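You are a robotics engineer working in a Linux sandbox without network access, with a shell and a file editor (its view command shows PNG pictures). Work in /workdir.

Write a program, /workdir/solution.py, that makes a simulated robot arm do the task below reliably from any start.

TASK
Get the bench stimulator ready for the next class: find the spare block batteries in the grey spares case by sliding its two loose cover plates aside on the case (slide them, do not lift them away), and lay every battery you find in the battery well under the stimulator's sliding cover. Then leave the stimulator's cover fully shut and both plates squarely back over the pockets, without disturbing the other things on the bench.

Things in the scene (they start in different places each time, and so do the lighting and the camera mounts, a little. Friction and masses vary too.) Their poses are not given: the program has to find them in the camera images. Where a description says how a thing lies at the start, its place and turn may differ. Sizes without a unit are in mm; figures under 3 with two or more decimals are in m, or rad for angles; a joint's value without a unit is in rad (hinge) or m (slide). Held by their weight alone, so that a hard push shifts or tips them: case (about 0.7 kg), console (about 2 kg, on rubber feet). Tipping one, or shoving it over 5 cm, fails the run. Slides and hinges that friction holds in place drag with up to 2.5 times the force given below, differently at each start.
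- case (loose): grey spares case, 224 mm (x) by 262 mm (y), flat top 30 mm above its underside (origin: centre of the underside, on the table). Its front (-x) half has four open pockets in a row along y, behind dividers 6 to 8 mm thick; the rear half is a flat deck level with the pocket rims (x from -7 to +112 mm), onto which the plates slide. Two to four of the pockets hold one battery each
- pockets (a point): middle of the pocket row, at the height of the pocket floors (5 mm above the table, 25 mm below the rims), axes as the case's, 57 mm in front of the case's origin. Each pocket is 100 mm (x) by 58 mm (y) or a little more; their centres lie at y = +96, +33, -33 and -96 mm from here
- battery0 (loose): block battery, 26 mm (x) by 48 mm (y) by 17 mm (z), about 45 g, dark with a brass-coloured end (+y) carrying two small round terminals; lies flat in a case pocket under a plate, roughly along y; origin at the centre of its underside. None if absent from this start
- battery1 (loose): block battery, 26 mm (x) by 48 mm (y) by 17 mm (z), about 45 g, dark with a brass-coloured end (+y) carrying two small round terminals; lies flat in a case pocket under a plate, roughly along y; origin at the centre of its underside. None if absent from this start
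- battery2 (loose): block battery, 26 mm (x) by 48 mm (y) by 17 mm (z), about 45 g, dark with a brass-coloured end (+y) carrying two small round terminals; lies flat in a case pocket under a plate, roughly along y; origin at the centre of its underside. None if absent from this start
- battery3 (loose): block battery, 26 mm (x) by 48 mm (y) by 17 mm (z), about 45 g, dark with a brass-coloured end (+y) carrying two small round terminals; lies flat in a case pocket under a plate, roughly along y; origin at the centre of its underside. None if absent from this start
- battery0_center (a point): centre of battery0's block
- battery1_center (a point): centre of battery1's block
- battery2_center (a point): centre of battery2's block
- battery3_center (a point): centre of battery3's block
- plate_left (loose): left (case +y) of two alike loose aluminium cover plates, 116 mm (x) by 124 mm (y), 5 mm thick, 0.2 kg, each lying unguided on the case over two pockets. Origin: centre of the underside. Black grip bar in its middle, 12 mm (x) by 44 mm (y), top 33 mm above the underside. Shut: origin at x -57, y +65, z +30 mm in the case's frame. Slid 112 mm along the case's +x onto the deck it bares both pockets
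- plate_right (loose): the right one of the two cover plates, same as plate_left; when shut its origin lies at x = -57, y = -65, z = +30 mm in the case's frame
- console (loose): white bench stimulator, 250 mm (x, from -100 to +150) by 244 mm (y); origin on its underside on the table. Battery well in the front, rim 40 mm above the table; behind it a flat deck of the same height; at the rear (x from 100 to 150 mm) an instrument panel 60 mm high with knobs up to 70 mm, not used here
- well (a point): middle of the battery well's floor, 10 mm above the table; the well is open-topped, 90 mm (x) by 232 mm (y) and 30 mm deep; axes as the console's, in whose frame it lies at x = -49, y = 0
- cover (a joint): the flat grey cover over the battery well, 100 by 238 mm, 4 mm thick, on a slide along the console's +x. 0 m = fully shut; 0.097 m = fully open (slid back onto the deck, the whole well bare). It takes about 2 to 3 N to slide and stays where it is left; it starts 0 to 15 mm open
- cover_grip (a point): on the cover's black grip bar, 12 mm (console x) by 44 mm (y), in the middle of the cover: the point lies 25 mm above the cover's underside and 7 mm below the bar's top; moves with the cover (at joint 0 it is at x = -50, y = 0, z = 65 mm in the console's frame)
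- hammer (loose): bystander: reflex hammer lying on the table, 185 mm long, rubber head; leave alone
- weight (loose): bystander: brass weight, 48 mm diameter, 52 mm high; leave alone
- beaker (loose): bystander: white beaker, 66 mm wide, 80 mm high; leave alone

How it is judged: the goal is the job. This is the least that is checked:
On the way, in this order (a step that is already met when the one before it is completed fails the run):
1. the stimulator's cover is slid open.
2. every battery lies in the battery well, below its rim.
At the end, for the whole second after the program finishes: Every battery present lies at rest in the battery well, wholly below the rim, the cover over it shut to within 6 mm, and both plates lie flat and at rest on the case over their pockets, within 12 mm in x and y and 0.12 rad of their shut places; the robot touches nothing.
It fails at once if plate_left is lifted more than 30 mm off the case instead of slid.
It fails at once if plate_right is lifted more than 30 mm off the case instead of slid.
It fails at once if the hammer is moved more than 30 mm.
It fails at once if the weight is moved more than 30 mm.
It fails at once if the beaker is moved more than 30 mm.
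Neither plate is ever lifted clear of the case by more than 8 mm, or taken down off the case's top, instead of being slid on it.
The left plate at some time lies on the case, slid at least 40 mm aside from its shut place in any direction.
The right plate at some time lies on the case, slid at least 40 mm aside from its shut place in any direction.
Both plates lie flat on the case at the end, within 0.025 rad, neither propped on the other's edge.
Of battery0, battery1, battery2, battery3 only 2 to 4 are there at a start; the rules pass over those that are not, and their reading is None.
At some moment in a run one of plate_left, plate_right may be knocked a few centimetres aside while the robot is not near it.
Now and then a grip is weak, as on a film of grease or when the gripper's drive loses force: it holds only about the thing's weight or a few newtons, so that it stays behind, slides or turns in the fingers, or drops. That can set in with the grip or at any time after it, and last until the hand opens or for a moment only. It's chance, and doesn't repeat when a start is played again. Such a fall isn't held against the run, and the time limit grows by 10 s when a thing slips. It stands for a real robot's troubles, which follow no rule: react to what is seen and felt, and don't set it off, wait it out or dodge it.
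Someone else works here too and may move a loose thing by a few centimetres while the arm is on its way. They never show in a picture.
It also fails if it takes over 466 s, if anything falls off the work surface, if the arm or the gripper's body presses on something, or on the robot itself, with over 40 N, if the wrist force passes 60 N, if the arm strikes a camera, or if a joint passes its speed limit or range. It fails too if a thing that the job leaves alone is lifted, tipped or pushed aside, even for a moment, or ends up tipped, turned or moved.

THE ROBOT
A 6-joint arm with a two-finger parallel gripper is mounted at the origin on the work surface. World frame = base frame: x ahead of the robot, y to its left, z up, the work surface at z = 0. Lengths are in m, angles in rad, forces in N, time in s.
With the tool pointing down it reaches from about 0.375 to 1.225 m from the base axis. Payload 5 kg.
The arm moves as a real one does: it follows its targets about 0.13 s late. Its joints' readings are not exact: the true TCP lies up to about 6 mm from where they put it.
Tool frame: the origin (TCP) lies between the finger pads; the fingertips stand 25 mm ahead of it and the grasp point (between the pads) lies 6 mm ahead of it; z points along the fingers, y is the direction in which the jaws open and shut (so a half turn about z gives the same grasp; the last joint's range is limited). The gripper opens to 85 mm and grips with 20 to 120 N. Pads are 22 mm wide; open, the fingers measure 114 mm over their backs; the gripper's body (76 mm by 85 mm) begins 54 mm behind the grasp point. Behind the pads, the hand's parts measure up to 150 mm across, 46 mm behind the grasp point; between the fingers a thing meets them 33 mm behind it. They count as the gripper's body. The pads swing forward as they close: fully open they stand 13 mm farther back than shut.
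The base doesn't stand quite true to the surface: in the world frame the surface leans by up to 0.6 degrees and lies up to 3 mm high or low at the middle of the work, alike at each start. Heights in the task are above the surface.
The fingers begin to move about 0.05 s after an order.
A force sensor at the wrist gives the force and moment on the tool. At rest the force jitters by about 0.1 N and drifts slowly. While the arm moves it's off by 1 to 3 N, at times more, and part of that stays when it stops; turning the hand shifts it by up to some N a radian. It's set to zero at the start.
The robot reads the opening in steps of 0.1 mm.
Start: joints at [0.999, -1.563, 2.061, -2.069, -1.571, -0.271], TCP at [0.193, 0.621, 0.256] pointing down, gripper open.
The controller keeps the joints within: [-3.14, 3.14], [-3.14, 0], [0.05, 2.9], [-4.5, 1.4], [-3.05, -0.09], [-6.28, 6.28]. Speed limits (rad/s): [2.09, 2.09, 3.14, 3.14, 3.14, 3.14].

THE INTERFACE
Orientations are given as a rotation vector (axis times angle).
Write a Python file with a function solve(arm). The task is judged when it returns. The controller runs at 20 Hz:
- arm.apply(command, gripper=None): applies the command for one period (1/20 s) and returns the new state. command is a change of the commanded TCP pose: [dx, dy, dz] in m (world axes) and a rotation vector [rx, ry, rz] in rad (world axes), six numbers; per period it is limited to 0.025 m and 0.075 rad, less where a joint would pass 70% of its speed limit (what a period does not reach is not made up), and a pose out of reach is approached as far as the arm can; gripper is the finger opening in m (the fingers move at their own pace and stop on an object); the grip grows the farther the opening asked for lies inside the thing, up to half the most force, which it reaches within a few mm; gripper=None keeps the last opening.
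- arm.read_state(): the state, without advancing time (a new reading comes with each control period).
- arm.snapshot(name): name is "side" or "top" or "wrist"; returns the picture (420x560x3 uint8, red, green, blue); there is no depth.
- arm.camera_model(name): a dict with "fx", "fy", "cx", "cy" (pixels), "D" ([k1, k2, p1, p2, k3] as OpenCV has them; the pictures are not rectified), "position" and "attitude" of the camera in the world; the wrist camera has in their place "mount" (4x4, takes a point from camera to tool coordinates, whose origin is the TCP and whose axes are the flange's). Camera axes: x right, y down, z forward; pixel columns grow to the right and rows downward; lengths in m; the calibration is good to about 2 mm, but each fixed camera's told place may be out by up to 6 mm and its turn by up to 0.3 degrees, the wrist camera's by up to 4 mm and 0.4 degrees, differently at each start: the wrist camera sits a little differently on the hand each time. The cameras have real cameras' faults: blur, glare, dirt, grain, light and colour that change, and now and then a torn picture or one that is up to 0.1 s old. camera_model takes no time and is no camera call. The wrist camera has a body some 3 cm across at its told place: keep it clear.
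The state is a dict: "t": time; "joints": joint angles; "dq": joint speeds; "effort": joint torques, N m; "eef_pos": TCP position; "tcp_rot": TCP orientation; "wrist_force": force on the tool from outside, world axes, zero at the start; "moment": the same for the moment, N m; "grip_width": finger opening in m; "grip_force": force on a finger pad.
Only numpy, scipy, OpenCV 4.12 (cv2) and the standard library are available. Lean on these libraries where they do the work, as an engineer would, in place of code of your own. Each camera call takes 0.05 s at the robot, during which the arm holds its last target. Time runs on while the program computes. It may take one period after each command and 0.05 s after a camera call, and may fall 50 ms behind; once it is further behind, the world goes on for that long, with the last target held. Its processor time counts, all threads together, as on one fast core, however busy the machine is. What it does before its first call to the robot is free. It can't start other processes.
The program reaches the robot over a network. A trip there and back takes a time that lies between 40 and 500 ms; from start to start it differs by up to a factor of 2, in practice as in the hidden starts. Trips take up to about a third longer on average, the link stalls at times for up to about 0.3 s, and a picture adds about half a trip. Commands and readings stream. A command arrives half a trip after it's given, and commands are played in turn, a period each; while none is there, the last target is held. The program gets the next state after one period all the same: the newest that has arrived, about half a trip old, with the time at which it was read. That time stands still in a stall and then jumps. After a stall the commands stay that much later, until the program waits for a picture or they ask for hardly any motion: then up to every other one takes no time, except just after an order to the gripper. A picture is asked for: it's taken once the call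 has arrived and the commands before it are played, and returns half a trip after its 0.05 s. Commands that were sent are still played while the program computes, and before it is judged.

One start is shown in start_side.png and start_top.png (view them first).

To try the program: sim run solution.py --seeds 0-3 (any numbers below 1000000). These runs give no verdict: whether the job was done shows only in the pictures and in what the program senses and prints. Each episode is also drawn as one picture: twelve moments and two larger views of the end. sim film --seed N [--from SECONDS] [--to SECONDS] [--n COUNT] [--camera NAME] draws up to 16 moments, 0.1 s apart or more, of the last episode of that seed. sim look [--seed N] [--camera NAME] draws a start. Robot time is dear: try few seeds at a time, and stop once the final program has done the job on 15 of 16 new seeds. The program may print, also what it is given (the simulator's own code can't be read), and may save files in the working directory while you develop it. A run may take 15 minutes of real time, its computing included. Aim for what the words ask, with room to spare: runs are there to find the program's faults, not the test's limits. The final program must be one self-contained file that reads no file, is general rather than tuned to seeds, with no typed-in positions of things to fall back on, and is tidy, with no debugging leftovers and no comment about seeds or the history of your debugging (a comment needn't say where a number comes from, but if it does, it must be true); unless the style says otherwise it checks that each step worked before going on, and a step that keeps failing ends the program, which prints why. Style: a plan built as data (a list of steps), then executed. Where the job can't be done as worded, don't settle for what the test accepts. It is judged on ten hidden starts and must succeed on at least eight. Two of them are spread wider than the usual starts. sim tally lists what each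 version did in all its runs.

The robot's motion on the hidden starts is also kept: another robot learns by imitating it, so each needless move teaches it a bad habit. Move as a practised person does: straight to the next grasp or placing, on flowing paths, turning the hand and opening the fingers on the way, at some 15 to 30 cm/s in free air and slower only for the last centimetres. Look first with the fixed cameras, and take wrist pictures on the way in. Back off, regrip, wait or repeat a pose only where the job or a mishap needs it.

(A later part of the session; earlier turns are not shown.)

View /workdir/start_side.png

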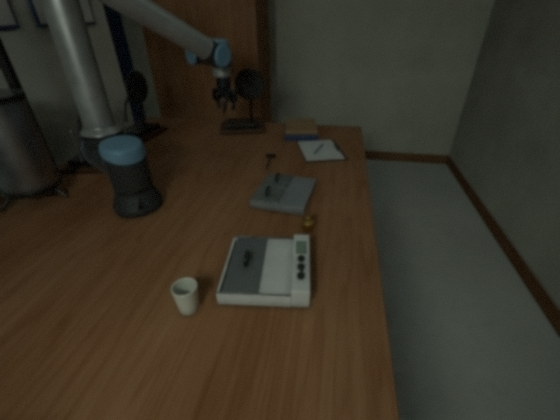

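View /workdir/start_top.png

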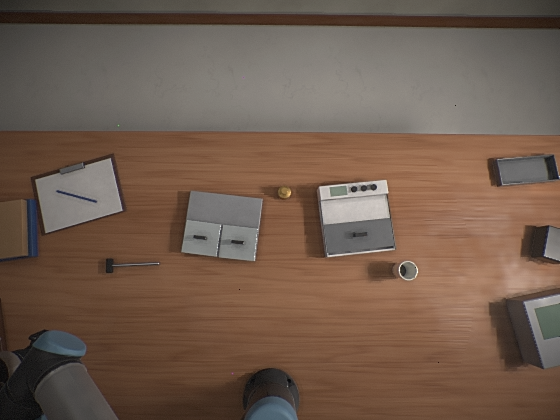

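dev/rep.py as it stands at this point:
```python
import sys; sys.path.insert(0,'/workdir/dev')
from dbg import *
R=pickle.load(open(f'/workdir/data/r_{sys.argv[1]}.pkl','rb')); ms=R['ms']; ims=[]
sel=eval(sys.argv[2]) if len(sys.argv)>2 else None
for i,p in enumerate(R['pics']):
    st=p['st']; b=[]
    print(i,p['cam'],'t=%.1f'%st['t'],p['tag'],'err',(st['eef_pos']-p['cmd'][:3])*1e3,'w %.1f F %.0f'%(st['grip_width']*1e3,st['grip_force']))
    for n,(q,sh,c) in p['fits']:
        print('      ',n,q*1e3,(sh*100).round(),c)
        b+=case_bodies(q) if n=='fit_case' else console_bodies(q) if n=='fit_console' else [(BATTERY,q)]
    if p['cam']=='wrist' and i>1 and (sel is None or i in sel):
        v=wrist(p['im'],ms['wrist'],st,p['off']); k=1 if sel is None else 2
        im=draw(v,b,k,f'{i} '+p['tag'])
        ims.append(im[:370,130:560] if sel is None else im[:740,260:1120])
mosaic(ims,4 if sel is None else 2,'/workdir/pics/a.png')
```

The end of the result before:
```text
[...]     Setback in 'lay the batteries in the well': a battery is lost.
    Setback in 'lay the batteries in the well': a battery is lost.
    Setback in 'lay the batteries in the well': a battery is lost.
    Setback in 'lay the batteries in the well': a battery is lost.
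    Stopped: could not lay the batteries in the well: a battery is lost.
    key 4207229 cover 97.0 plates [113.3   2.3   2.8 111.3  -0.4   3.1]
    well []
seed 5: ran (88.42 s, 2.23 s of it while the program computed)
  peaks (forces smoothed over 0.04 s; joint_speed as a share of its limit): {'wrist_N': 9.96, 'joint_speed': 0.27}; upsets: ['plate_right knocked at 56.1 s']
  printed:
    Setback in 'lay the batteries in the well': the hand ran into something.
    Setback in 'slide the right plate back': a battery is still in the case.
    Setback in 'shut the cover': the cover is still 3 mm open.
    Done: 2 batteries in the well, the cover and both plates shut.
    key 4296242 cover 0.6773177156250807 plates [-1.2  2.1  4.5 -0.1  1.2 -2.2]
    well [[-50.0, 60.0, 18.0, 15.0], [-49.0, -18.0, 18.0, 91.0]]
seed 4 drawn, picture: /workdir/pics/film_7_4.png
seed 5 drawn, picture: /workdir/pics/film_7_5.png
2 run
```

```bash
cd /workdir; python3 dev/rep.py 4207229; cp pics/a.png pics/b.png; python3 dev/rep.py 4296242
cat > dev/log.py <<'E'
import sys,pickle,numpy as np
np.set_printoptions(precision=1,suppress=True,linewidth=200)
R=pickle.load(open(f'/workdir/data/r_{sys.argv[1]}.pkl','rb')); a,b=map(float,sys.argv[2:4]); n=int(sys.argv[4]) if len(sys.argv)>4 else 1
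for k,(c,g,s) in enumerate(R['log']):
    if a<=s['t']<=b and (k%n==0 or g is not None): print('%.2f'%s['t'],c[:3]*1e3,g if g is None else round(g*1e3,1),'|',s['eef_pos']*1e3,s['wrist_force'],round(s['grip_width']*1e3,1),round(s['grip_force'],1))
E
python3 dev/log.py 4207229 23.5 28
```

View /workdir/pics/a.png

```text
0 top t=0.4 find the case and the stimulator err [0. 0. 0.] w 85.4 F 0
1 wrist t=1.4 find the case and the stimulator err [0. 0. 0.] w 85.4 F 0
       fit_console [ 523.8 -222.9   -0.2 -103.     3. ] [93. 87.] [207  76]
       fit_case [ 533.9  178.6    0.1 -135.   -55.7   66.8    2.3  -53.5  -66.9   14.9] [ 97. 100.  98.] [186  88  88]
2 wrist t=6.2 open the cover err [-0.  0. -0.] w 36.0 F 0
       fit_console [ 531.3 -228.1    3.1  -95.4    3.1] [91. 92.] [78 63]
3 wrist t=12.0 slide the left plate aside err [-0. -0. -0.] w 36.0 F 0
       fit_case [ 542.2  180.3    5.7 -125.1  -56.8   66.1    1.2  -55.9  -65.1    8.9] [97. 85. 93.] [69 80 15]
4 wrist t=17.0 slide the right plate aside err [0. 0. 0.] w 36.0 F 0
       fit_case [ 539.8  177.5    6.1 -120.8   55.6   67.3    7.8  -53.7  -64.    13.6] [88. 87. 88.] [95 46 80]
5 wrist t=21.8 lay the batteries in the well err [-0.  0.  0.] w 44.1 F 0
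       fit_case [ 539.   178.1    6.2 -123.8   56.4   67.2    3.3   54.3  -65.4    3. ] [83. 86. 89.] [135  72  82]
       battery_at [ 478.9  150.5   19.7 -217.5   -0.    -0. ] [62.] [60]
       battery_at [466.5  89.4  19.7 106.7   0.   -0. ] [69.] [54]
6 wrist t=23.4 lay the batteries in the well err [-0. -0.  0.] w 44.1 F 0
       fit_case [ 540.2  178.3    5.6 -123.4   56.3   67.3    2.8   54.3  -65.4    3.1] [79. 75. 81.] [112  68  67]
       battery_at [ 480.   150.7   19.1 -209.2   -0.    -0. ] [67.] [60]
       battery_at [467.6  89.4  19.1  70.1   0.   -0. ] [56.] [50]
0 top t=0.5 find the case and the stimulator err [ 0. -0. -0.] w 85.4 F 0
1 wrist t=1.4 find the case and the stimulator err [-0. -0.  0.] w 85.4 F 0
       fit_console [ 599.7  276.8    0.3 -142.     8.8] [97. 89.] [207  76]
       fit_case [ 525.5 -284.    -0.5  -67.7  -52.9   67.8  -11.   -53.7  -64.7   -5.9] [97. 99. 98.] [239  88  88]
2 wrist t=4.6 open the cover err [-0.  0. -0.] w 36.0 F 0
       fit_console [ 604.3  276.1    7.4 -140.2    8.2] [96. 66.] [80 64]
3 wrist t=10.5 slide the left plate aside err [ 0.  0. -0.] w 36.0 F 0
       fit_case [ 529.  -287.5    4.4  -68.2  -52.2   65.7    1.2  -52.7  -64.2   -7.2] [ 99.  82. 100.] [89 78 12]
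4 wrist t=15.6 slide the right plate aside err [ 0. -0. -0.] w 36.0 F 0
       fit_case [ 527.9 -288.9    3.7  -65.1   54.1   65.5   -7.1  -52.5  -64.1   -5.3] [91. 70. 76.] [107  46  80]
5 wrist t=20.1 lay the batteries in the well err [ 0. -0.  0.] w 44.1 F 0
       fit_case [ 527.2 -287.7    3.6  -69.    54.7   66.3   -0.9   53.5  -66.9   -1.3] [82. 86. 86.] [125  72  81]
       battery_at [ 476.3 -319.1   17.1   94.7   -0.    -0.1] [72.] [60]
       battery_at [ 454.9 -379.4   17.1  -66.2    0.     0. ] [67.] [48]
6 wrist t=21.7 lay the batteries in the well err [-0. -0. -0.] w 44.1 F 0
       fit_case [ 528.9 -288.     3.7  -69.2   53.4   66.2    1.4   52.7  -66.7    0. ] [80. 87. 70.] [118  68  66]
       battery_at [ 477.4 -319.3   17.2   78.9   -0.     0. ] [56.] [61]
       battery_at [ 458.6 -379.7   17.2   52.1    0.    -0. ] [52.] [31]
7 wrist t=27.2 lay the batteries in the well err [-0. -0. -0.] w 24.0 F 65
       fit_console [ 603.1  278.     8.1 -145.7   96.1] [72. 81.] [113  37]
8 wrist t=32.8 lay the batteries in the well err [-0.  0. -0.] w 44.1 F 0
       fit_case [ 528.4 -288.7    3.4  -68.1   54.1   65.4    2.1   53.   -66.9   -1. ] [ 86. 100.  78.] [121  24  88]
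       battery_at [ 455.9 -380.3   16.8  -64.    -0.    -0.1] [83.] [60]
9 wrist t=38.6 shut the cover err [-0. -0. -0.] w 36.0 F 0
       fit_console [ 604.3  279.7    7.6 -143.5   96.1] [97. 58.] [91 71]
       battery_at [ 564.2  346.    26.1 -151.2   -0.     0.1] [76.] [59]
10 wrist t=42.2 shut the cover err [ 0. -0. -0.] w 36.0 F 0
       fit_console [ 603.3  277.2    7.2 -141.6    1.7] [100.  68.] [41 56]
11 wrist t=45.6 slide the left plate back err [-0.  0. -0.] w 36.0 F 0
       fit_case [ 529.  -287.3    3.6  -67.4   54.3   64.8   -5.7   53.2  -67.6   -1.7] [ 92.  82. 100.] [135  80   9]
12 wrist t=50.7 slide the right plate back err [-0. -0. -0.] w 36.0 F 0
       fit_case [ 529.5 -287.5    3.8  -70.2  -56.8   66.2    5.4   52.7  -66.6    0.1] [91. 74. 85.] [100  43  80]
       battery_at [ 465.5 -381.2   17.3 -272.4   -0.    -0. ] [68.] [56]
13 wrist t=54.4 open the cover err [-0. -0. -0.] w 36.0 F 0
       fit_console [ 603.7  280.2    7.6 -146.4    1.5] [100.  63.] [89 71]
14 wrist t=61.3 lay the batteries in the well err [ 0.  0. -0.] w 44.1 F 0
       fit_case [ 528.7 -288.8    3.8  -72.3  -57.3   66.3   11.1   71.1 -101.2    5.2] [ 89. 100.  80.] [101  24  83]
       battery_at [ 468.5 -383.    17.3 -237.9    0.    -0. ] [63.] [60]
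15 wrist t=66.7 lay the batteries in the well err [-0.  -0.  -0.1] w 24.5 F 58
       fit_console [ 603.4  278.2    7.5 -141.7   95.3] [96. 70.] [85 70]
       battery_at [ 564.1  346.6   25.9 -169.7   -0.    -0.1] [65.] [60]
16 wrist t=69.9 shut the cover err [-0.  0. -0.] w 36.0 F 0
       fit_console [ 604.8  278.4    7.9 -145.5   95.5] [100.  57.] [90 70]
       battery_at [ 564.5  344.7   26.4 -130.4   -0.     0.1] [69.] [59]
       battery_at [553.4 267.7  26.4 -55.    0.    0. ] [59.] [59]
17 wrist t=73.4 shut the cover err [-0. -0. -0.] w 36.0 F 0
       fit_console [ 602.6  277.5    7.4 -142.8    3.3] [100.  67.] [41 57]
18 wrist t=75.1 shut the cover err [ 0. -0. -0.] w 36.0 F 0
       fit_console [ 602.9  279.     7.6 -146.3    3.3] [100.  68.] [90 71]
19 wrist t=77.9 shut the cover err [-0. -0. -0.] w 36.0 F 0
       fit_console [ 602.6  277.4    7.5 -143.3    0.7] [100.  65.] [41 57]
20 wrist t=81.8 slide the right plate back err [-0.  0. -0.] w 36.0 F 0
       fit_case [ 529.4 -289.     3.6  -71.1  -57.2   66.     7.    71.6 -101.1    6.5] [ 88. 100.  80.] [98 22 79]
21 wrist t=86.7 check the plates err [ 0. -0. -0.] w 36.0 F 0
       fit_case [ 529.9 -288.2    2.9  -72.1  -58.2   67.1    4.5  -57.1  -63.8   -2.2] [89. 78. 78.] [72 72 79]
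23.63 [ 0.   0.1 -0.3] None | [476.5 130.6 128.2] [-0.  -0.2  0.3] 44.1 0.0
23.68 [ 0.1  0.6 -1.3] None | [476.5 130.6 128.2] [-0.  -0.2  0.4] 44.1 0.0
23.73 [ 0.2  1.3 -2.8] None | [476.5 130.6 128.2] [-0.1 -0.3  0.4] 44.1 0.0
23.77 [ 0.4  2.1 -4.6] None | [476.5 130.6 128.2] [-0.1 -0.2  0.3] 44.1 0.0
23.82 [ 0.5  2.6 -5.9] None | [476.5 130.6 128.2] [-0.1 -0.1  0.4] 44.1 0.0
23.88 [ 0.5  2.9 -6.6] None | [476.5 130.6 128.2] [-0.  -0.2  0.4] 44.1 0.0
23.89 [ 0.5  3.  -6.7] None | [476.5 130.6 128.2] [-0.1 -0.1  0.4] 44.1 0.0
23.94 [ 0.5  2.8 -6.8] None | [476.5 130.6 128.2] [-0.1 -0.2  0.5] 44.1 0.0
23.99 [ 0.4  2.3 -7.3] None | [476.5 130.6 128.2] [ 0.  -0.2  0.2] 44.1 0.0
24.08 [ 0.3  1.6 -7.7] None | [476.5 130.6 128.2] [-0.1 -0.2  0.3] 44.1 0.0
24.13 [ 0.1  0.8 -7.9] None | [476.5 130.6 128.2] [-0.  -0.2  0.4] 44.1 0.0
24.18 [ 0.   0.1 -7.7] None | [476.5 130.7 128. ] [ 0.3 -0.1  0.5] 44.1 0.0
24.20 [ 0.   0.  -6.6] None | [476.5 130.8 127.9] [ 0.  -0.3  0.5] 44.1 0.0
24.24 [ 0.  0. -5.] None | [476.7 131.1 127.2] [ 0.1 -0.2  0.5] 44.1 0.0
24.29 [ 0.   0.  -3.7] None | [476.8 131.8 125.6] [-0.1 -0.7  1. ] 44.1 0.0
24.34 [ 0.  0. -3.] None | [477.1 133.  123. ] [ 0.2 -1.   0.8] 44.1 0.0
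24.37 [ 0.   0.  -2.8] None | [477.3 133.8 121.2] [ 0.2 -0.5  0.9] 44.1 0.0
24.37 [ 0.   0.  -2.1] None | [477.3 133.8 121.2] [ 0.2 -0.5  0.9] 44.1 0.0
24.42 [ 0.   0.  -1.1] None | [477.7 135.9 116.6] [ 0.2 -0.2  0.1] 44.1 0.0
24.47 [ 0.   0.  -0.3] None | [478.1 138.4 110.9] [ 0.9 -0.4 -0.2] 44.1 0.0
24.52 [0. 0. 0.] 20.0 | [478.6 141.1 104.6] [-0.3  0.2 -0.4] 44.1 0.0
24.68 [0. 0. 0.] None | [479.9 148.6  81. ] [ 0.5  1.5 -0.9] 44.1 0.0
24.73 [0. 0. 0.] None | [479.9 149.5  74.6] [ 0.5  1.5 -0.2] 44.1 0.0
24.77 [0. 0. 0.] None | [480.  150.2  67.2] [1.1 0.4 0.5] 44.1 0.0
24.82 [0. 0. 0.] None | [480.  150.4  60.4] [ 0.4 -0.2 -0.4] 44.1 0.0
24.86 [0. 0. 0.] None | [480.  150.5  56.5] [-0.2 -0.1  0.3] 44.1 0.0
24.89 [0.  0.  0.4] None | [479.9 150.6  53.1] [-0.1 -0.5 -0.5] 44.1 0.0
24.94 [0.  0.  1.5] None | [479.9 150.6  48.9] [-0.1 -0.8 -0.7] 44.1 0.0
24.99 [0.  0.  3.4] None | [479.9 150.7  45.4] [ 0.1 -0.7 -0. ] 44.1 0.0
25.05 [0.  0.  5.5] None | [479.9 150.7  42.2] [ 0.3 -0.6 -1.2] 44.1 0.0
25.10 [0.  0.  7.1] None | [479.9 150.7  40.3] [ 0.4 -0.6 -0.3] 44.1 0.0
25.15 [0.  0.  7.9] None | [479.9 150.7  39.1] [ 0.2  0.  -0.2] 42.6 0.0
25.22 [0. 0. 8.] None | [479.9 150.7  38.3] [ 0.2  0.2 -0. ] 33.3 0.0
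25.27 [ 0.  -0.1  8. ] None | [479.9 150.7  38.2] [-1.9  1.   6.1] 25.8 6.4
25.32 [ 0.  -0.8  8. ] None | [480.4 150.7  38.4] [-1.1 -0.2  6.9] 24.5 59.3
25.38 [ 0.  -1.8  7.8] None | [480.4 150.7  38.4] [-2.7 -0.3 11.3] 24.5 59.8
25.43 [ 0.1 -2.9  7.4] None | [480.4 150.7  38.4] [-2.7 -0.2 10.8] 24.5 59.8
25.48 [ 0.1 -4.3  6.8] None | [480.3 150.7  38.4] [ 0.7 -0.2  1.2] 24.5 59.8
25.52 [ 0.1 -6.3  6.2] None | [480.1 150.7  38.6] [ 0.  -0.4 -1.3] 24.5 59.6
25.52 [ 0.2 -9.   5.1] None | [480.1 150.7  38.6] [ 0.  -0.4 -1.3] 24.5 59.6
25.57 [  0.3 -11.7   3.3] None | [479.9 150.7  39.6] [ 0.3 -0.6 -1.4] 25.8 8.7
25.62 [  0.3 -13.4   1.1] None | [479.8 150.7  42. ] [-0.  -0.  -2.1] 25.9 5.1
25.67 [  0.3 -13.9   0.1] None | [479.7 150.7  46.1] [ 0.2 -0.4 -2. ] 25.9 4.0
25.76 [  0.3 -13.9   0.1] None | [479.8 150.7  57.5] [-0.6 -0.5 -0.8] 21.6 0.0
25.81 [  0.3 -13.9   0.1] None | [480.  150.6  64.9] [-0.1 -0.2 -0.4] 20.0 0.0
```

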